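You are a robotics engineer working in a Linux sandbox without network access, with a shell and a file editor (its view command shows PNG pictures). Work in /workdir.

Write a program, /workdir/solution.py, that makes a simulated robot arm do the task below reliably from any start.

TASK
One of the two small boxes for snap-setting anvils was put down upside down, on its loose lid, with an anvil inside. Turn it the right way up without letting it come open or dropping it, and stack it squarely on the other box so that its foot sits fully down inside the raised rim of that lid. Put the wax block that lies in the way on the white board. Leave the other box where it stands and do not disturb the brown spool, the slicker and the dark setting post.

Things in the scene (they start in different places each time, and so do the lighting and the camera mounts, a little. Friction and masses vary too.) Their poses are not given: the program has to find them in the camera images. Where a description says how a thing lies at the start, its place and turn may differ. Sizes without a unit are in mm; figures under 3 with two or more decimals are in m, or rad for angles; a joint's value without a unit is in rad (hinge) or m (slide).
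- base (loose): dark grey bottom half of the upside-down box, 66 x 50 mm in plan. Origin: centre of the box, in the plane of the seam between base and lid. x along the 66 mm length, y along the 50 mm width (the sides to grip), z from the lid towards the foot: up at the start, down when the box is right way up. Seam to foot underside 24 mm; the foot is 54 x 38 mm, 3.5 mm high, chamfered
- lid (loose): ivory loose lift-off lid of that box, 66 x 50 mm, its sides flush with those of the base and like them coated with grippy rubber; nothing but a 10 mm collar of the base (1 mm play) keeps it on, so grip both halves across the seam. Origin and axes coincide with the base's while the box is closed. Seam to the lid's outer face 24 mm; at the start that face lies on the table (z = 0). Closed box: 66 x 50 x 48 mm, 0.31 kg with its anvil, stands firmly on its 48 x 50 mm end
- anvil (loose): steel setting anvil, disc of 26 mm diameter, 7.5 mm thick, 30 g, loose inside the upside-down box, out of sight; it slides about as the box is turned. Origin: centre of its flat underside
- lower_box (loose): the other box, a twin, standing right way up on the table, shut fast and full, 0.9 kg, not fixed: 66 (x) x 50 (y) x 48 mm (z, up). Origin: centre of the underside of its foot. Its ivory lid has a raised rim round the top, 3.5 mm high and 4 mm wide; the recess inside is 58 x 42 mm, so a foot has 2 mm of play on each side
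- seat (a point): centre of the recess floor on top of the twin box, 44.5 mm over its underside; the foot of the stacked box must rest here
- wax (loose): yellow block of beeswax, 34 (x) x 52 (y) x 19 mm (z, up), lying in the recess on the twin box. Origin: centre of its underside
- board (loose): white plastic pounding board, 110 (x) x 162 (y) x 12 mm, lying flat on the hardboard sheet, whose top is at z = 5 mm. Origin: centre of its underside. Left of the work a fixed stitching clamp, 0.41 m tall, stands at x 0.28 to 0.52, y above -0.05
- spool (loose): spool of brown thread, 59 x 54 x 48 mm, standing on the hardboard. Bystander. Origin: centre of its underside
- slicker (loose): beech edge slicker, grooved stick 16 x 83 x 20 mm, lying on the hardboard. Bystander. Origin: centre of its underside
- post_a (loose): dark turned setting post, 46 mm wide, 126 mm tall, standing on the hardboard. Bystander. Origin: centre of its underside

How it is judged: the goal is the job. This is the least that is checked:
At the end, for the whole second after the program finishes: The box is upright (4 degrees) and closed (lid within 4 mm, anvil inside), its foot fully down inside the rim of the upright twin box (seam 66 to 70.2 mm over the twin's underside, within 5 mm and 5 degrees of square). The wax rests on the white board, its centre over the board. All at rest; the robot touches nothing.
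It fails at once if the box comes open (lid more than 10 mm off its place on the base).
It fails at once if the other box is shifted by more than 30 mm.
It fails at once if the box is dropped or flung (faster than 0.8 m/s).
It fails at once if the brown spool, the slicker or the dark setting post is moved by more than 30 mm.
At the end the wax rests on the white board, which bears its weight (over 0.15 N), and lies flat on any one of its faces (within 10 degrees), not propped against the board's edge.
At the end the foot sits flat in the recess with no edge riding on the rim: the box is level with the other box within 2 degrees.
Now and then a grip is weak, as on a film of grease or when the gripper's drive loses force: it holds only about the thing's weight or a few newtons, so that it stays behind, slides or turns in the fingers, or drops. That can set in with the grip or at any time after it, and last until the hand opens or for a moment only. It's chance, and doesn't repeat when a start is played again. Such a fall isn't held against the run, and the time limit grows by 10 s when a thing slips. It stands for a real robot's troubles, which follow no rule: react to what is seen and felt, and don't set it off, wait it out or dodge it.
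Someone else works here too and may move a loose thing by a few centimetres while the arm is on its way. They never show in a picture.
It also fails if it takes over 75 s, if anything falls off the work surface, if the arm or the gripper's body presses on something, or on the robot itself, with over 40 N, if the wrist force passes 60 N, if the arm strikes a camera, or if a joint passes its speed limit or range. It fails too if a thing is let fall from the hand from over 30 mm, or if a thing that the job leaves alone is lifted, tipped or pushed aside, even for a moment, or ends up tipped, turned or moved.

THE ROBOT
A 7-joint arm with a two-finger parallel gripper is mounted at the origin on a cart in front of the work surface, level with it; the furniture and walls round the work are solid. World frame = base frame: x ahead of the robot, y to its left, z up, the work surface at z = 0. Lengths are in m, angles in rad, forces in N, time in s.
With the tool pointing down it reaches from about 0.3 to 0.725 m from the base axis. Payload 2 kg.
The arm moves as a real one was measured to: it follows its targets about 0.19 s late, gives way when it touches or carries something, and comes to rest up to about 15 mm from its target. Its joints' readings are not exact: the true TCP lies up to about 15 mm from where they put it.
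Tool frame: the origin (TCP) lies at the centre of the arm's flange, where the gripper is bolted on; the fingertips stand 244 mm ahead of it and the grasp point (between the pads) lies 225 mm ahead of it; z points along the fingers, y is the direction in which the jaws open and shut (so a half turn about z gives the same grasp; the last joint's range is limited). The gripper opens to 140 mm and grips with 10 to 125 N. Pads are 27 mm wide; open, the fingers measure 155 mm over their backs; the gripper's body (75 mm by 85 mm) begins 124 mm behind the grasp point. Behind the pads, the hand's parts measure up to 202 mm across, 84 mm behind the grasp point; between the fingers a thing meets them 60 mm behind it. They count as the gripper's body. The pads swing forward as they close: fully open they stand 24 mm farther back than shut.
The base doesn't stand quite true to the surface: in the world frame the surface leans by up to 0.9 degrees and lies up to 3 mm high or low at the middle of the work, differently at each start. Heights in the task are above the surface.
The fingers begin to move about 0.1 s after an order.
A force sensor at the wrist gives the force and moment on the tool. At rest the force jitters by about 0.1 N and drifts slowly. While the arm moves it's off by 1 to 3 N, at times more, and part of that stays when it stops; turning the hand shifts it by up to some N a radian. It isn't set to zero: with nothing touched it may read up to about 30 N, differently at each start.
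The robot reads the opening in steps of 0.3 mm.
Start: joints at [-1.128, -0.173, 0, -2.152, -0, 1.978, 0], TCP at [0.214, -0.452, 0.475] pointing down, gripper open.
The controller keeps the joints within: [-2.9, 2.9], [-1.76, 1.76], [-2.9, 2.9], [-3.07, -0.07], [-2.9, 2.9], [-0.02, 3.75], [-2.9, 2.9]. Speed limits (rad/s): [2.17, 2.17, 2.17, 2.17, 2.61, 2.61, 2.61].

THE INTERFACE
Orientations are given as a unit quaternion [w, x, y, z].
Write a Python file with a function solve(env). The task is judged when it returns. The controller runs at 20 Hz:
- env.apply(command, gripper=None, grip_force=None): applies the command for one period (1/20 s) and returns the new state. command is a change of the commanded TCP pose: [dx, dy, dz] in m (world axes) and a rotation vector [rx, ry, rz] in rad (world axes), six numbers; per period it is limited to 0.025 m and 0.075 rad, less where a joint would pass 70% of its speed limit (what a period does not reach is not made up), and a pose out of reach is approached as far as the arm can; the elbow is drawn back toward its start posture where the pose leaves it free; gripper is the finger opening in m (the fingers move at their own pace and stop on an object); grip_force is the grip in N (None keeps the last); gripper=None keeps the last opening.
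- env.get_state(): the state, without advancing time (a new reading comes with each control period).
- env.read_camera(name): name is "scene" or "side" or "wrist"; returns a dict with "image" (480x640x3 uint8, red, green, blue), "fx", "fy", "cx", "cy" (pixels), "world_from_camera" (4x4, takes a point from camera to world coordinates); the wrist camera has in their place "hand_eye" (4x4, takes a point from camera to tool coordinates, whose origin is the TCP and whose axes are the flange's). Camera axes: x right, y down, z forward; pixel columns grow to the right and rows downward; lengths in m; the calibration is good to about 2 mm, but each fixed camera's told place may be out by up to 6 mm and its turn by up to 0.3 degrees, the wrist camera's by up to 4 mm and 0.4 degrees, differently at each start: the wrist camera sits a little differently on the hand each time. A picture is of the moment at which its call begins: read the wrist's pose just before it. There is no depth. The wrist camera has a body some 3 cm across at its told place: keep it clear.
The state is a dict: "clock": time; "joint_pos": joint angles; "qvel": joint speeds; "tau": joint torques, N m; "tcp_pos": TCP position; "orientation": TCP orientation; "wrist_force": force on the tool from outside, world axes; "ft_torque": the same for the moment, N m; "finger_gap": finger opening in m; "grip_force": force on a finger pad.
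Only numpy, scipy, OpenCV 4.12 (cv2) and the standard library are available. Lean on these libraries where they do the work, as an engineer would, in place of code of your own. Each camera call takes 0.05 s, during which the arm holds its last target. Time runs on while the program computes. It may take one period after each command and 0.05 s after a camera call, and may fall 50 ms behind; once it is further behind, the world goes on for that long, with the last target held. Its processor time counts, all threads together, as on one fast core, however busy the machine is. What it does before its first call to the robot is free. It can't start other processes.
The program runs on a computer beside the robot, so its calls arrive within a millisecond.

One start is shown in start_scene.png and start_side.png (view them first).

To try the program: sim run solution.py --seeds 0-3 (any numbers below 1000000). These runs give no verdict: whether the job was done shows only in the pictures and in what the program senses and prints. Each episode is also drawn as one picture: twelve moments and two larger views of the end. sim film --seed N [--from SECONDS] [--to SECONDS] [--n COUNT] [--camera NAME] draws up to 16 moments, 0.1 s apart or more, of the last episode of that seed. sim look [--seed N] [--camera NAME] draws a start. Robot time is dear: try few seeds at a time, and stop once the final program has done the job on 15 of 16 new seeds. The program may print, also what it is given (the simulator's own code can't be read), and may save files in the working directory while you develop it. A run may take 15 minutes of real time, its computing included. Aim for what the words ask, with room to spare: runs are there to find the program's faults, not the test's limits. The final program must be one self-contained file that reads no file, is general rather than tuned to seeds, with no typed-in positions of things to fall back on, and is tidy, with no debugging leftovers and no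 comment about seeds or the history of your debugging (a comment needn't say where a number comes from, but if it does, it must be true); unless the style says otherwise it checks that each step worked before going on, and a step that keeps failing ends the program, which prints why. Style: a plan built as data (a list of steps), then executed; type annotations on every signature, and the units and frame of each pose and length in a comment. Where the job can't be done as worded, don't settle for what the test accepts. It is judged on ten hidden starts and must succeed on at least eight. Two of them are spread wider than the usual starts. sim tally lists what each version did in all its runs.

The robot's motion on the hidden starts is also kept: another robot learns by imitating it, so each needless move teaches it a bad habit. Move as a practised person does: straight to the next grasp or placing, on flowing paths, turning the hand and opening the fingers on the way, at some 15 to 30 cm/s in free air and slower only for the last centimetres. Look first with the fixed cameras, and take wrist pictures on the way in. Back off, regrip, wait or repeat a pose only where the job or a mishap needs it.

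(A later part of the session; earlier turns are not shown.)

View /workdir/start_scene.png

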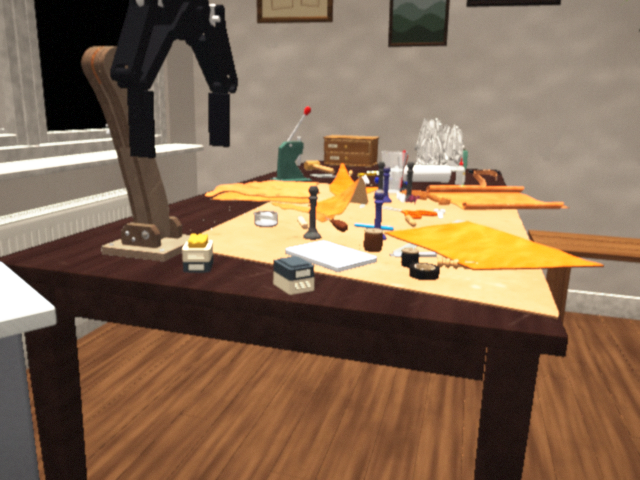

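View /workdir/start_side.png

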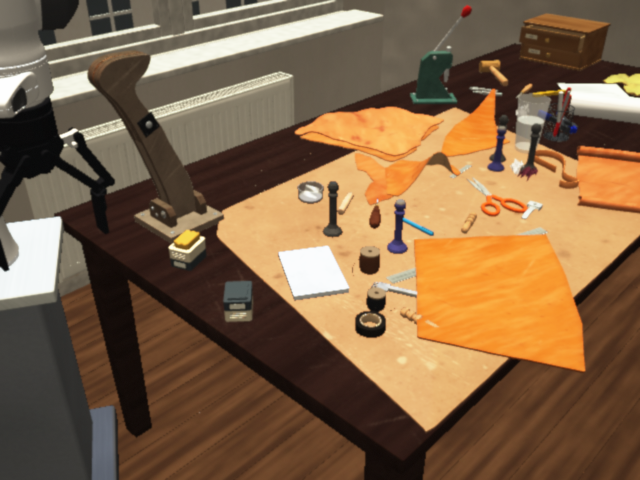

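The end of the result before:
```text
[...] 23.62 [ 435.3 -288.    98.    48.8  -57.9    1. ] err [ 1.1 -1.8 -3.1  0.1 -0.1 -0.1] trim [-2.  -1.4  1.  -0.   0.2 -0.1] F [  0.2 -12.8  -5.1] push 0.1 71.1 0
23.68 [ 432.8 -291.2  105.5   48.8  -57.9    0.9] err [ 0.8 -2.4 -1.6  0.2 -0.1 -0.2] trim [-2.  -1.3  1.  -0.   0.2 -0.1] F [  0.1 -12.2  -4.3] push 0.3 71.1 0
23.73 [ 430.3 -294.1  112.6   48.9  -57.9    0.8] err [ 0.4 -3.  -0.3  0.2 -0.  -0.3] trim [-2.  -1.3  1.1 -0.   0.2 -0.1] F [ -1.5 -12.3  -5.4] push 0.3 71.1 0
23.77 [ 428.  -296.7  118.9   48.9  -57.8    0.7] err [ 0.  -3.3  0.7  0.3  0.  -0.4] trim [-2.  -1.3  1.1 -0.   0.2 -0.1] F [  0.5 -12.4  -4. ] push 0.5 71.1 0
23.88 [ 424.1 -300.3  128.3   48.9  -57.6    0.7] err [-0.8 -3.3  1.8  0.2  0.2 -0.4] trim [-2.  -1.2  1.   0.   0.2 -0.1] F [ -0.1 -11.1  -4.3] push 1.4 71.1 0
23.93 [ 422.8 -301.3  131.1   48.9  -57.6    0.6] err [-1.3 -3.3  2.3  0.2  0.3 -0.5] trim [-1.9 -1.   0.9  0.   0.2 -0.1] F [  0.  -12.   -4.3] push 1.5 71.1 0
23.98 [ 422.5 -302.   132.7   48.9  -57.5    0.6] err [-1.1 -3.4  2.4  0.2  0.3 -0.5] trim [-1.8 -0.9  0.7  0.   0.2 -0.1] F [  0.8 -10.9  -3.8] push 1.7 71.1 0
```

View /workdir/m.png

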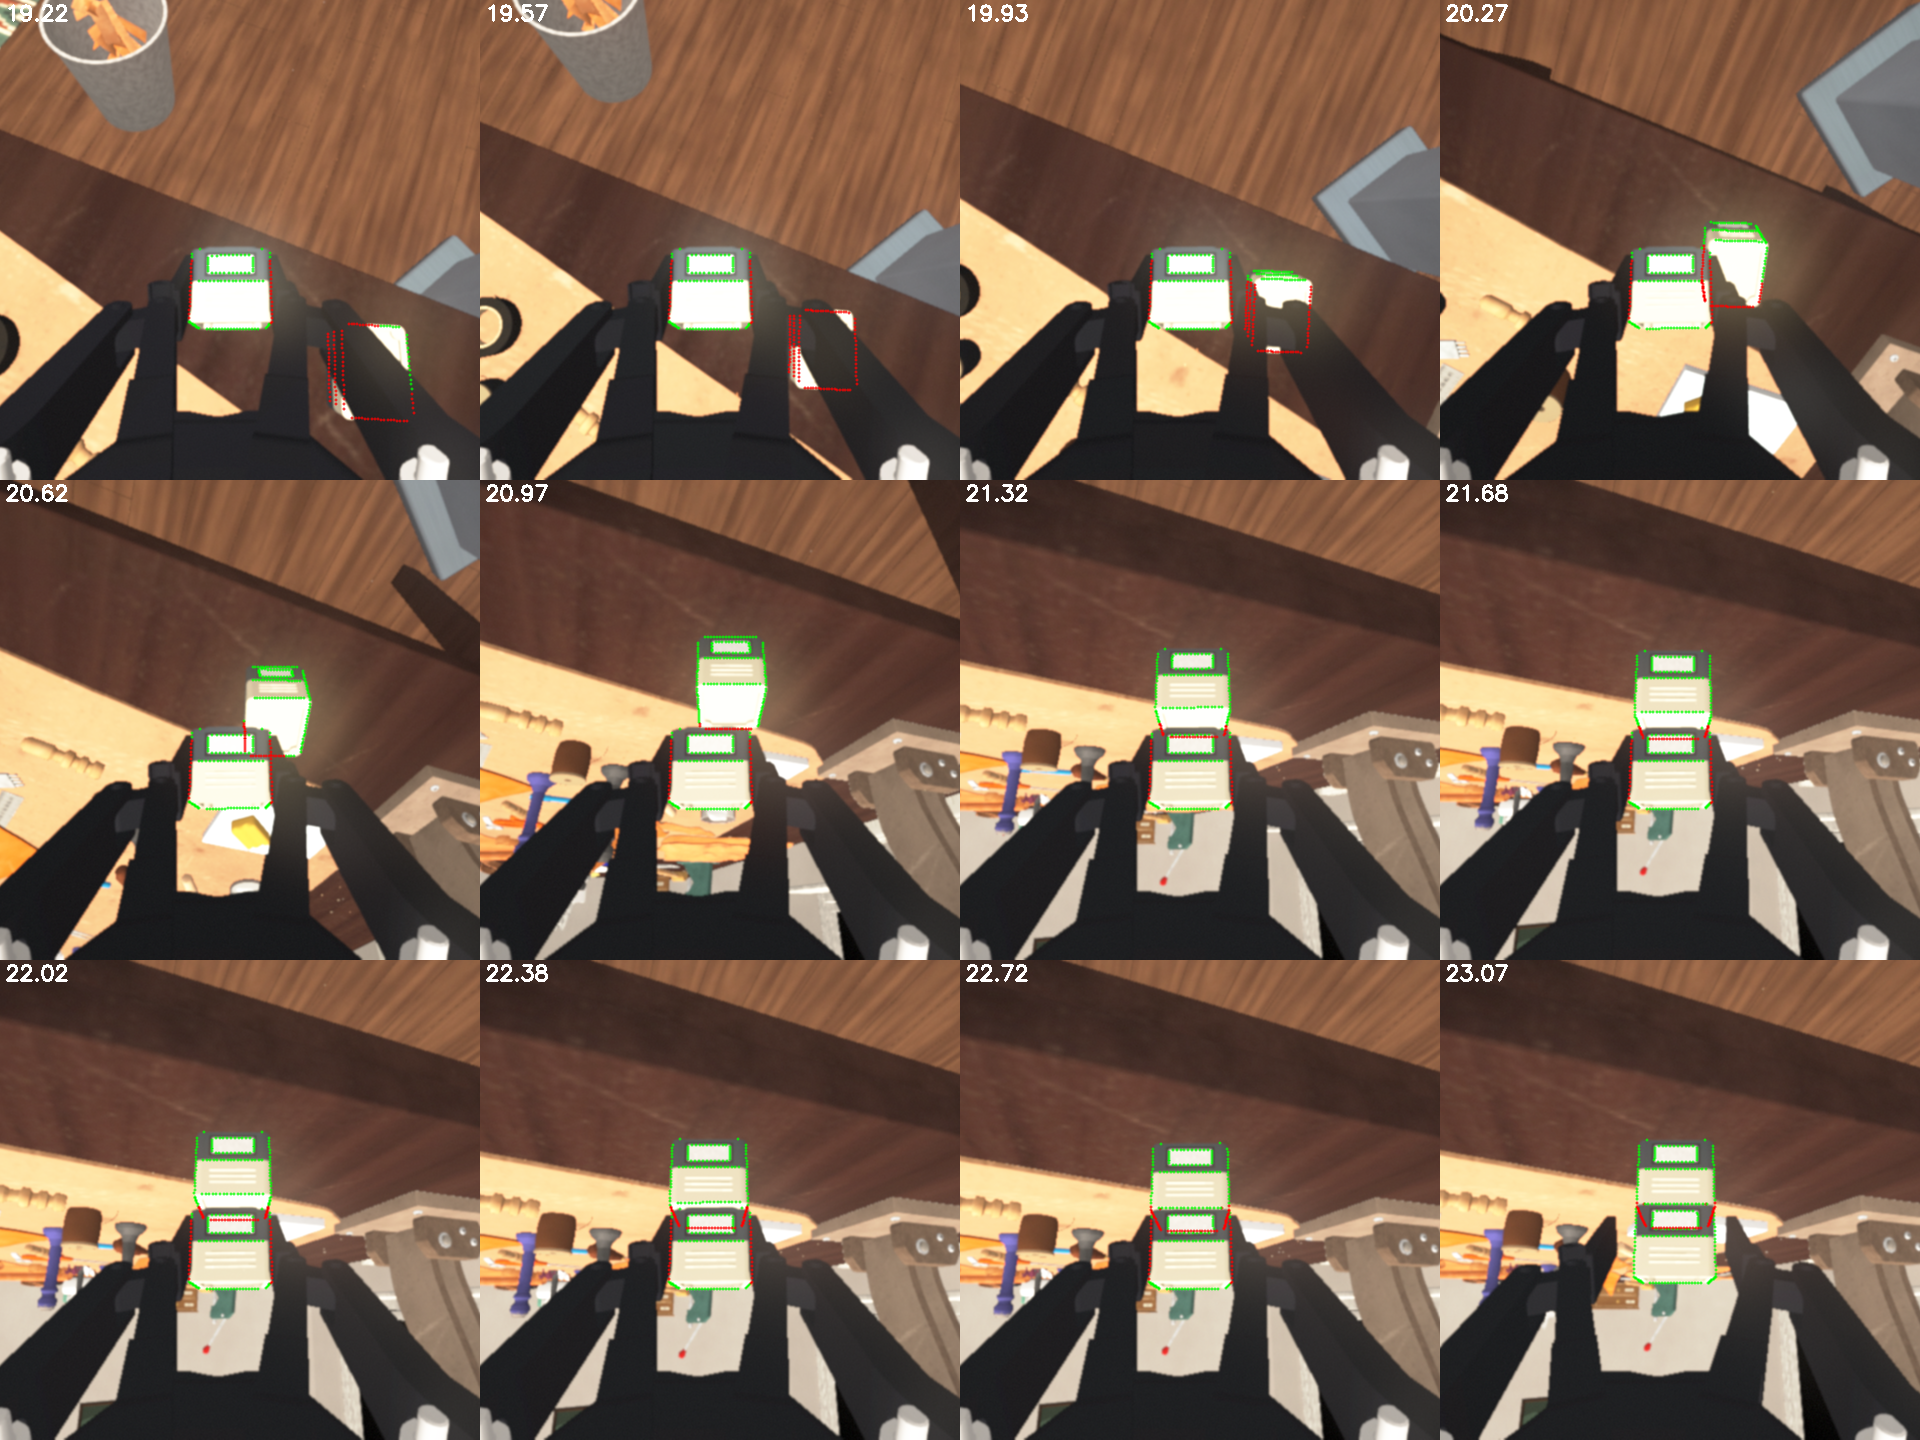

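```bash
cd /workdir && sim run dbg.py --seeds 0,2,4,6 2>&1 || sim run dbg.py --seeds 2-4
```

```text
seed 0: ran (29.43 s, 0.38 s of it while the program computed)
  peaks (forces smoothed over 0.04 s; joint_speed as a share of its limit): {'wrist_N': 5.47, 'joint_speed': 0.53}
  printed:
    0.36 pick wax  -100/18 
    4.14 place wax board -70/18 
    7.44 release  
    7.69 pick box  -130/58 
       changed 0 gap 45.8 l0 -12.1 bite -10.9
    12.64 place box table -130/-32 
    15.99 release  
    16.19 pick box  -130/40 
       changed 466 gap 45.8 l0 15.1 bite -10.3
    At 19.6 s: the box does not come along whole.
    19.59 put_down  
    19.59 place box table -132/40 
    20.09 release  
    20.34 pick box  -131/40 
       changed 0 gap 46.5 l0 14.0 bite -7.3
    21.54 place box twin -100/-50 
    26.59 release  [ 0.7  0.4 -1.9  0.2 -0.4 -0.2]
    26.79 withdraw  
    Done: the wax is on the board and the box is stacked.
    end 27.9 [-0.   0.2 -1.7 -0.  -0.7  0.1]
    log 4
seed 2: ran (29.15 s, 0.4 s of it while the program computed)
  peaks (forces smoothed over 0.04 s; joint_speed as a share of its limit): {'wrist_N': 4.79, 'joint_speed': 0.69}; upsets: ['board was moved 19 mm at 4.5 s']
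  printed:
    0.40 pick wax  -138/0 
    3.43 place wax board -138/0 
    5.83 release  
    6.08 pick box  -160/54 
       changed 0 gap 45.5 l0 -14.4 bite -12.5
    10.73 place box table 20/-36 
    16.73 release  
    16.93 pick box  20/32 
       changed 0 gap 46.1 l0 13.0 bite -10.3
    20.63 place box twin 42/-58 
    26.38 release  [ 0.7  0.2 -0.5  0.2  0.5  0.2]
    26.58 withdraw  
    Done: the wax is on the board and the box is stacked.
    end 27.6 [ 1.2  0.  -0.2  0.1  0.  -0.3]
    log 7
seed 4: ran (29.43 s, 0.33 s of it while the program computed)
  peaks (forces smoothed over 0.04 s; joint_speed as a share of its limit): {'wrist_N': 6.05, 'joint_speed': 0.69}
  printed:
    0.33 pick wax  -147/18 
    3.42 place wax board -117/18 
    6.08 release  
    6.33 pick box  -152/54 
       changed 0 gap 45.5 l0 -14.0 bite -11.3
    10.68 place box table 8/-36 
    16.32 release  
    16.52 pick box  8/32 
       changed 0 gap 46.1 l0 11.3 bite -8.7
    20.27 place box twin 33/-58 
    26.68 release  [ 0.7 -1.4 -1.6  0.2  0.3 -0.1]
    26.88 withdraw  
    Done: the wax is on the board and the box is stacked.
    end 27.9 [ 2.2 -1.  -1.1  0.   0.9  0.2]
    log 5
seed 6: ran (29.48 s, 0.58 s of it while the program computed)
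  peaks (forces smoothed over 0.04 s; joint_speed as a share of its limit): {'wrist_N': 16.95, 'joint_speed': 0.69}
  printed:
    0.37 pick wax  -140/18 
    3.38 place wax board -140/18 
    6.62 release  
    6.88 pick box  -126/54 
       changed 0 gap 45.5 l0 -14.1 bite -10.6
    11.47 place box table -6/-36 
    16.27 release  
    16.48 pick box  -6/32 
       changed 0 gap 46.1 l0 9.4 bite -3.6
    20.38 place box twin 40/-58 
    At 21.4 s: the box is slipping.
    21.43 put_down  
    21.43 place box table -3/25 
    23.27 release  
    23.52 pick box  -3/32 
       changed 0 gap 45.8 l0 13.1 bite -10.8
    24.98 place box twin 40/-58 
    At 28.0 s: the foot is not down in the recess.
    27.98 place box twin 40/-58 
    At 28.0 s: could not set the box on the twin.
    27.98 place box twin 40/-58 
    At 28.0 s: could not set the box on the twin.
    27.98 place box twin 40/-58 
    At 28.0 s: could not set the box on the twin.
    27.98 place box twin 40/-58 
    At 28.0 s: could not set the box on the twin.
    27.98 place box twin 40/-58 
    At 28.0 s: could not set the box on the twin.
    Giving up: after 6 more tries could not set the box on the twin.
    end 28.0 [ 11.3 -19.5 -49.    4.8  -0.3  -0.2]
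    log 6
seed 0 drawn, picture: /workdir/pics/film_21_0.png
seed 2 drawn, picture: /workdir/pics/film_21_2.png
seed 4 drawn, picture: /workdir/pics/film_21_4.png
seed 6 drawn, picture: /workdir/pics/film_21_6.png
4 run
```

```bash
cd /workdir && python3 an.py 6 u 15 28 | cut -c1-250; python3 an.py 6 pw 16 28 3
```

View /workdir/m.png

View /workdir/pics/film_21_6.png

```text
15.27   box m0 [ -13.4   -0.1  253.4  179.8  -56.8 -179.8] sd [0.4 0.3 0.5] [ 0.2 -0.  -0.3  0.   0.1  0. ] 0.83 0.81 0.96
15.62   box m0 [ -13.4   -0.1  253.5  179.8  -56.8 -179.9] sd [0.5 0.3 0.5] [ 0.1 -0.  -0.2  0.   0.1  0. ] 0.82 0.81 0.97
15.97   box m0 [ -13.4   -0.1  253.5  179.8  -56.8 -179.9] sd [0.5 0.3 0.5] [ 0.1 -0.  -0.1  0.   0.1  0. ] 0.82 0.81 0.96
16.52   box m0 [ 480.9 -327.5   38.9 -135.5   89.    51.2] sd [0.7 0.4 0.8] [ 0.  0. -0. -0.  0.  0.] 0.75 1.00 0.96 | [-0.   0.   0.   0.   0.   0.1] 0.74 1.00 0.98 | [ 0.   0.  -0.1  0.   0.1  0. ] 0.74 1.00 0.96
16.52  twin m0 [ 529.1 -425.4   30.9   40.4    0.3  179.8] sd [3.1 2.1 3.1] [-0.6  0.4  0.6 -0.  -0.   0.1] 0.85 0.43 1.00 | [-2.8  1.9  2.9 -0.  -0.2  0.2] 0.79 0.45 1.00 | [ 0.4 -0.3 -0.5 -0.   0.1  0.1] 0.84 0.41 0.99
16.88   box m0 [ 481.2 -327.6   38.9 -133.9   89.    52.7] sd [0.6 0.3 0.6] [ 0.1 -0.  -0.   0.  -0.   0.1] 0.75 1.00 0.98
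16.88  twin m0 [ 532.  -427.4   28.2   40.3    0.4  180. ] sd [1.1 0.7 1.1] [ 0.5 -0.3 -0.3  0.  -0.   0. ] 0.79 0.49 1.00
17.22   box m0 [ 482.7 -327.8   39.7 -129.9   89.    56.8] sd [0.6 0.3 0.7] [ 0.6 -0.1  0.1 -0.1 -0.6 -0.1] 0.71 1.00 0.99 | [ 0.5 -0.1  0.2 -0.1 -0.6 -0. ] 0.71 1.00 0.99 | [ 0.6 -0.1  0.1 -0.1 -0.6 -0.1] 0.72 1.00 0.99
17.22  twin m0 [ 533.2 -427.6   29.4   40.2    0.4  180. ] sd [0.9 0.6 1. ] [ 0.1 -0.   0.3  0.1 -0.  -0.5] 0.81 0.39 1.00
17.57   box m0 [ 483.9 -327.8   39.7 -124.5   89.1   62.2] sd [0.6 0.3 0.7] [ 0.5 -0.  -0.1 -0.1 -0.4  0. ] 0.73 1.00 1.00
17.57  twin m0 [ 533.1 -427.3   30.5   40.3    0.4  180. ] sd [0.9 0.6 1.1] [-1.   0.6  1.5  0.  -0.2  0.3] 0.97 0.33 1.00
17.93   box m0 [ 484.6 -328.2   38.8 -123.2   89.1   63.4] sd [0.5 0.3 0.9] [ 0.2 -0.  -0.3  0.  -0.   0.1] 0.75 1.00 0.96
17.93  twin m1 [ 533.1 -427.3   30.5   40.3    0.4  180. ] sd [1.8 1.7 2. ] [0. 0. 0. 0. 0. 0.] 0.00 0.00 1.00
18.27   box m1 [ 484.6 -328.2   38.8 -123.2   89.1   63.4] sd [2.5 2.5 2.7] [-0.1 -1.3 -3.7  0.4 -0.2 -0.4] 0.57 1.00 0.50 | [ 5.6 -1.8 -2.6  0.8 -0.6  0.3] 0.48 1.00 0.61 | [-0.2 -1.3 -3.3  0.4 -0.2 -0.3] 0.56 1.00 0.50 | [-0.2 -1.3 -4.   0.4 -0.1 -
18.27  twin m2 [ 533.1 -427.3   30.5   40.3    0.4  180. ] sd [3.1 3.  3.2] [0. 0. 0. 0. 0. 0.] 0.00 0.00 0.75
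18.62   box m0 [ 483.1 -330.4   35.5 -118.2   89.5   68.5] sd [0.5 0.4 1.4] [ 0.   0.1 -0.7  0.4 -0.3 -0.1] 0.68 1.00 0.59 | [ 0.1  0.2 -0.5  0.4 -0.3 -0.1] 0.67 1.00 0.59 | [-0.   0.1 -1.2  0.4 -0.3 -0.1] 0.51 1.00 0.59
18.62  twin m3 [ 533.1 -427.3   30.5   40.3    0.4  180. ] sd [3.8 3.7 3.8] [0. 0. 0. 0. 0. 0.] 0.00 0.00 0.50
18.97   box m0 [ 486.3 -330.4   36.9  -10.    88.1  176.6] sd [0.4 0.4 1.1] [ 0.6 -0.   0.3 -0.  -0.8  0.2] 0.63 1.00 0.71 | [ 0.6 -0.   1.3 -0.2 -0.8  0.3] 0.62 1.00 0.69 | [ 0.6 -0.1 -0.3  0.  -0.8  0.2] 0.55 1.00 0.74
18.97  twin m4 [ 533.1 -427.3   30.5   40.3    0.4  180. ] sd [3.8 3.8 3.9] [0. 0. 0. 0. 0. 0.] 0.00 0.00 0.00
19.32   box m0 [ 486.7 -330.6   36.9  -10.1   87.9  176.5] sd [0.3 0.3 1. ] [ 0.4 -0.2 -0.4 -0.1 -0.1  0. ] 0.55 1.00 0.79 | [ 0.2 -0.1 -0.  -0.1 -0.4  0.1] 0.60 1.00 0.70 | [ 0.7 -0.6  5.3 -0.5 -0.1 -0.3] 0.51 1.00 0.70 | [ 0.3 -0.1 -1.1  0.1 -0.2 -
19.32  twin m5 [ 533.1 -427.3   30.5   40.3    0.4  180. ] sd [3.8 3.8 3.9] [0. 0. 0. 0. 0. 0.] 0.00 0.00 0.00
19.88   box m0 [ 10.2   0.2 247.4   0.2 -55.2  -0.3] sd [0.4 0.4 1.2] [ 0.9 -0.   6.3  0.3  0.8 -0.1] 0.67 0.76 0.90 | [ 0.9 -0.   6.3  0.3  0.8 -0.1] 0.62 0.76 0.90 | [ 0.9 -0.   6.4  0.3  0.8 -0.1] 0.66 0.76 0.90
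20.32   box m0 [  9.4   0.3 245.6   0.2 -55.3  -0.2] sd [0.3 0.3 1. ] [ 0.6 -0.   4.1  0.2  0.7 -0.1] 0.66 0.76 0.88 | [ 0.6 -0.   3.9  0.2  0.5 -0.1] 0.63 0.76 0.88 | [ 0.6  0.   3.9  0.2  0.6 -0. ] 0.66 0.76 0.88
20.68   box m0 [  9.    0.3 244.5   0.1 -55.4  -0.2] sd [0.3 0.3 0.9] [ 0.4 -0.   3.   0.2  0.5 -0. ] 0.66 0.76 0.88 | [ 0.5 -0.   3.1  0.1  0.5 -0. ] 0.63 0.76 0.88 | [ 0.4 -0.   3.   0.2  0.5 -0. ] 0.68 0.76 0.88
20.68  twin m6 [ 533.1 -427.3   30.5   40.3    0.4  180. ] sd [3.9 3.8 3.9] [0. 0. 0. 0. 0. 0.] 0.00 0.00 1.00
21.02   box m0 [  8.7   0.3 243.8   0.1 -55.6  -0.1] sd [0.3 0.3 0.9] [ 0.4 -0.   2.6  0.2  0.6 -0. ] 0.63 0.76 0.90 | [ 0.3  0.   2.2  0.1  0.4 -0. ] 0.62 0.76 0.90 | [ 0.3  0.   2.2  0.1  0.4 -0. ] 0.67 0.77 0.90
21.02  twin m7 [ 533.1 -427.3   30.5   40.3    0.4  180. ] sd [3.9 3.9 4. ] [0. 0. 0. 0. 0. 0.] 0.00 0.00 0.00
21.38   box m0 [  8.5   0.3 243.1  -0.  -55.8  -0.1] sd [0.3 0.3 0.9] [0.2 0.  2.5 0.2 0.9 0. ] 0.57 0.76 0.97 | [0.1 0.  2.6 0.2 0.7 0. ] 0.64 0.76 0.97 | [ 0.   0.1  1.6  0.   0.2 -0. ] 0.62 0.76 0.97 | [ 0.1  0.1  1.9  0.1  0.3 -0. ] 0.66 0.76 0.9
21.38  twin m8 [ 533.1 -427.3   30.5   40.3    0.4  180. ] sd [4.1 4.1 4.2] [0. 0. 0. 0. 0. 0.] 0.00 0.00 0.00
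21.72   box m0 [  8.6   0.  243.9   0.2 -55.5  -0.2] sd [0.3 0.3 0.9] [ 0.1 -0.3  3.6  0.2  0.9  0. ] 0.64 0.76 0.99 | [-0.2  0.2 -6.4  0.  -1.3  0. ] 0.74 0.75 1.00
22.07   box m0 [  9.   -0.1 245.4   0.2 -55.3  -0.2] sd [0.3 0.3 0.8] [ 1.  -0.4  4.7  0.2  1.6  0.1] 0.64 0.76 0.94 | [ 1.  -0.4  4.6  0.2  1.5  0.1] 0.61 0.76 0.94 | [-1.   0.1 -5.5  0.1 -0.9  0. ] 0.74 0.77 1.00
22.43   box m0 [  8.9   0.1 244.6   0.2 -55.4  -0.2] sd [0.3 0.3 0.8] [ 0.7 -0.1  2.8  0.2  0.6  0. ] 0.65 0.76 0.87 | [ 0.6 -0.1  2.5  0.1  0.4 -0. ] 0.62 0.76 0.88 | [ 0.6 -0.1  2.5  0.1  0.5  0. ] 0.67 0.76 0.88
22.77   box m0 [  8.8   0.2 244.1   0.1 -55.5  -0.1] sd [0.3 0.3 0.8] [ 0.5 -0.   2.5  0.2  0.6  0. ] 0.64 0.76 0.87 | [ 0.4 -0.   2.   0.1  0.3 -0. ] 0.62 0.76 0.89 | [ 0.4 -0.1  2.   0.1  0.4  0. ] 0.67 0.77 0.87
23.12   box m0 [  8.7   0.3 243.7   0.1 -55.6  -0.1] sd [0.3 0.3 0.8] [ 0.4 -0.   1.9  0.1  0.4 -0. ] 0.64 0.76 0.86 | [ 0.3  0.   1.4  0.1  0.2 -0. ] 0.62 0.76 0.87 | [ 0.2 -0.   1.4  0.1  0.3 -0. ] 0.67 0.77 0.87
23.47   box m0 [ 482.1 -329.8   38.1  -32.1   88.   150.7] sd [0.4 0.4 1.2] [-0.2  0.  -1.  -0.  -0.1  0. ] 0.74 1.00 0.88 | [-0.3  0.  -1.5 -0.1 -0.5  0.3] 0.77 1.00 0.88 | [-0.3  0.1 -1.8 -0.  -0.5  0.3] 0.75 1.00 0.88
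23.88   box m0 [ 13.3   0.3 253.2   0.5 -55.4  -0.5] sd [0.4 0.3 1.2] [ 0.3 -0.   1.3 -0.   0.2  0. ] 0.76 0.78 0.88
24.93   box m0 [ 13.1   0.3 252.8   0.6 -55.2  -0.5] sd [0.3 0.3 1. ] [ 0.1  0.   0.3 -0.1 -0.3 -0. ] 0.81 0.75 0.88
25.27   box m0 [ 13.    0.3 252.6   0.6 -55.1  -0.5] sd [0.3 0.3 0.9] [ 0.   0.   0.2 -0.  -0.2 -0. ] 0.80 0.76 0.88
25.27  twin m9 [ 533.1 -427.3   30.5   40.3    0.4  180. ] sd [4.6 4.5 4.6] [-1.  -3.6  0.1  0.3 -0.3 -0.4] 1.00 0.22 1.00
25.62   box m0 [ 13.1   0.3 252.7   0.7 -55.2  -0.6] sd [0.3 0.3 0.8] [ 0.  -0.   0.2 -0.   0.4 -0. ] 0.71 0.76 0.88 | [ 0.  -0.   0.4  0.   0.4 -0. ] 0.66 0.76 0.88 | [-0.  -0.   0.   0.   0.4 -0. ] 0.70 0.77 0.88
25.62  twin m10 [ 533.1 -427.3   30.5   40.3    0.4  180. ] sd [4.6 4.6 4.7] [0. 0. 0. 0. 0. 0.] 0.00 0.00 0.00
25.97   box m0 [ 13.1   0.3 252.7   0.7 -55.3  -0.6] sd [0.3 0.3 0.8] [-0.  -0.   0.  -0.   0.3 -0. ] 0.78 0.76 0.88
25.97  twin m11 [ 533.1 -427.3   30.5   40.3    0.4  180. ] sd [4.8 4.7 4.8] [0. 0. 0. 0. 0. 0.] 0.00 0.00 0.00
26.32   box m0 [ 13.    0.3 252.6   0.7 -55.2  -0.6] sd [0.3 0.3 0.8] [ 0.   0.   0.1  0.  -0.2  0. ] 0.82 0.75 0.88
26.32  twin m12 [ 533.1 -427.3   30.5   40.3    0.4  180. ] sd [5. 5. 5.] [0. 0. 0. 0. 0. 0.] 0.00 0.00 1.00
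26.68   box m0 [ 13.    0.3 252.4   0.7 -55.2  -0.6] sd [0.4 0.3 0.7] [-0.2 -0.1  0.7 -0.   0.1  0. ] 0.77 0.76 0.88
26.68  twin m0 [ 534.2 -428.5   32.2   40.3    0.2  179.6] sd [4.1 3.5 3. ] [-0.1  0.2  0.8 -0.  -0.2  0. ] 1.00 0.41 1.00
27.02   box m0 [ 11.3   0.3 252.    0.5 -54.6  -0.5] sd [0.5 0.3 0.7] [-1.  -0.3  0.8  0.6 -1.4  0.1] 0.61 0.76 0.78 | [-0.8 -0.2  0.5  0.6 -1.4  0.1] 0.51 0.77 0.82 | [-1.1 -0.3  1.1  0.6 -1.3  0.1] 0.52 0.78 0.78
27.02  twin m0 [ 529.4 -429.4   32.1   40.1    0.4  179.4] sd [0.8 0.4 1.8] [-0.1  0.   0.2 -0.1  0.  -0.1] 0.88 0.71 0.96
27.38   box m1 [ 11.3   0.3 252.    0.5 -54.6  -0.5] sd [0.7 0.6 0.7] [-5.  -2.3  5.7 -0.1  0.4  0.5] 0.51 0.78 0.57 | [  5.8   5.7 -16.8  13.8 -27.2  -0.9] 0.45 0.84 0.98 | [-0.7 -0.3  1.5  0.7 -1.1  0.2] 0.46 0.76 0.61 | [-1.3 -0.5  2.   0.6 -0.9  
27.38  twin m0 [ 526.6 -429.1   28.9   40.     0.5  179.7] sd [0.8 0.4 1.3] [ 0.1  0.  -0.5  0.   0.2 -0. ] 0.70 0.89 0.93 | [ 0.2  0.  -0.5  0.3  0.4  0.1] 0.71 0.91 0.93 | [ 0.4  0.1 -0.9  0.   0.3 -0. ] 0.69 0.93 0.93
27.72   box m0 [ 12.8   0.2 252.    0.4 -54.7  -0.4] sd [0.6 0.5 0.4] [ 1.4  1.1 -0.3  0.   0.   0.1] 0.62 0.78 0.65 | [ 1.1  0.8 -0.2  0.   0.1  0.1] 0.56 0.75 0.69 | [ 1.5  1.1 -0.4 -0.   0.   0.1] 0.64 0.80 0.65
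27.72  twin m0 [ 525.1 -427.7   24.9   39.9    0.6  179.9] sd [1.  0.5 1.2] [ 0.6  0.3 -0.9  0.1  0.2 -0.1] 0.75 1.00 0.83
27.93   box m0 [ 13.2   0.3 252.1   0.4 -54.7  -0.4] sd [0.7 0.6 0.3] [ 1.1  0.8 -0.1  0.2 -0.1  0. ] 0.70 0.76 0.86 | [ 1.1  0.8 -0.1  0.2 -0.1  0. ] 0.68 0.76 0.86 | [ 1.5  1.2 -0.3  0.1 -0.2  0. ] 0.75 0.80 0.83
27.93  twin m0 [ 524.4 -426.6   22.7   39.8    0.8 -179.9] sd [0.7 0.5 0.7] [ 0.1  0.2 -0.3 -0.   0.3  0.1] 0.84 1.00 0.83
```

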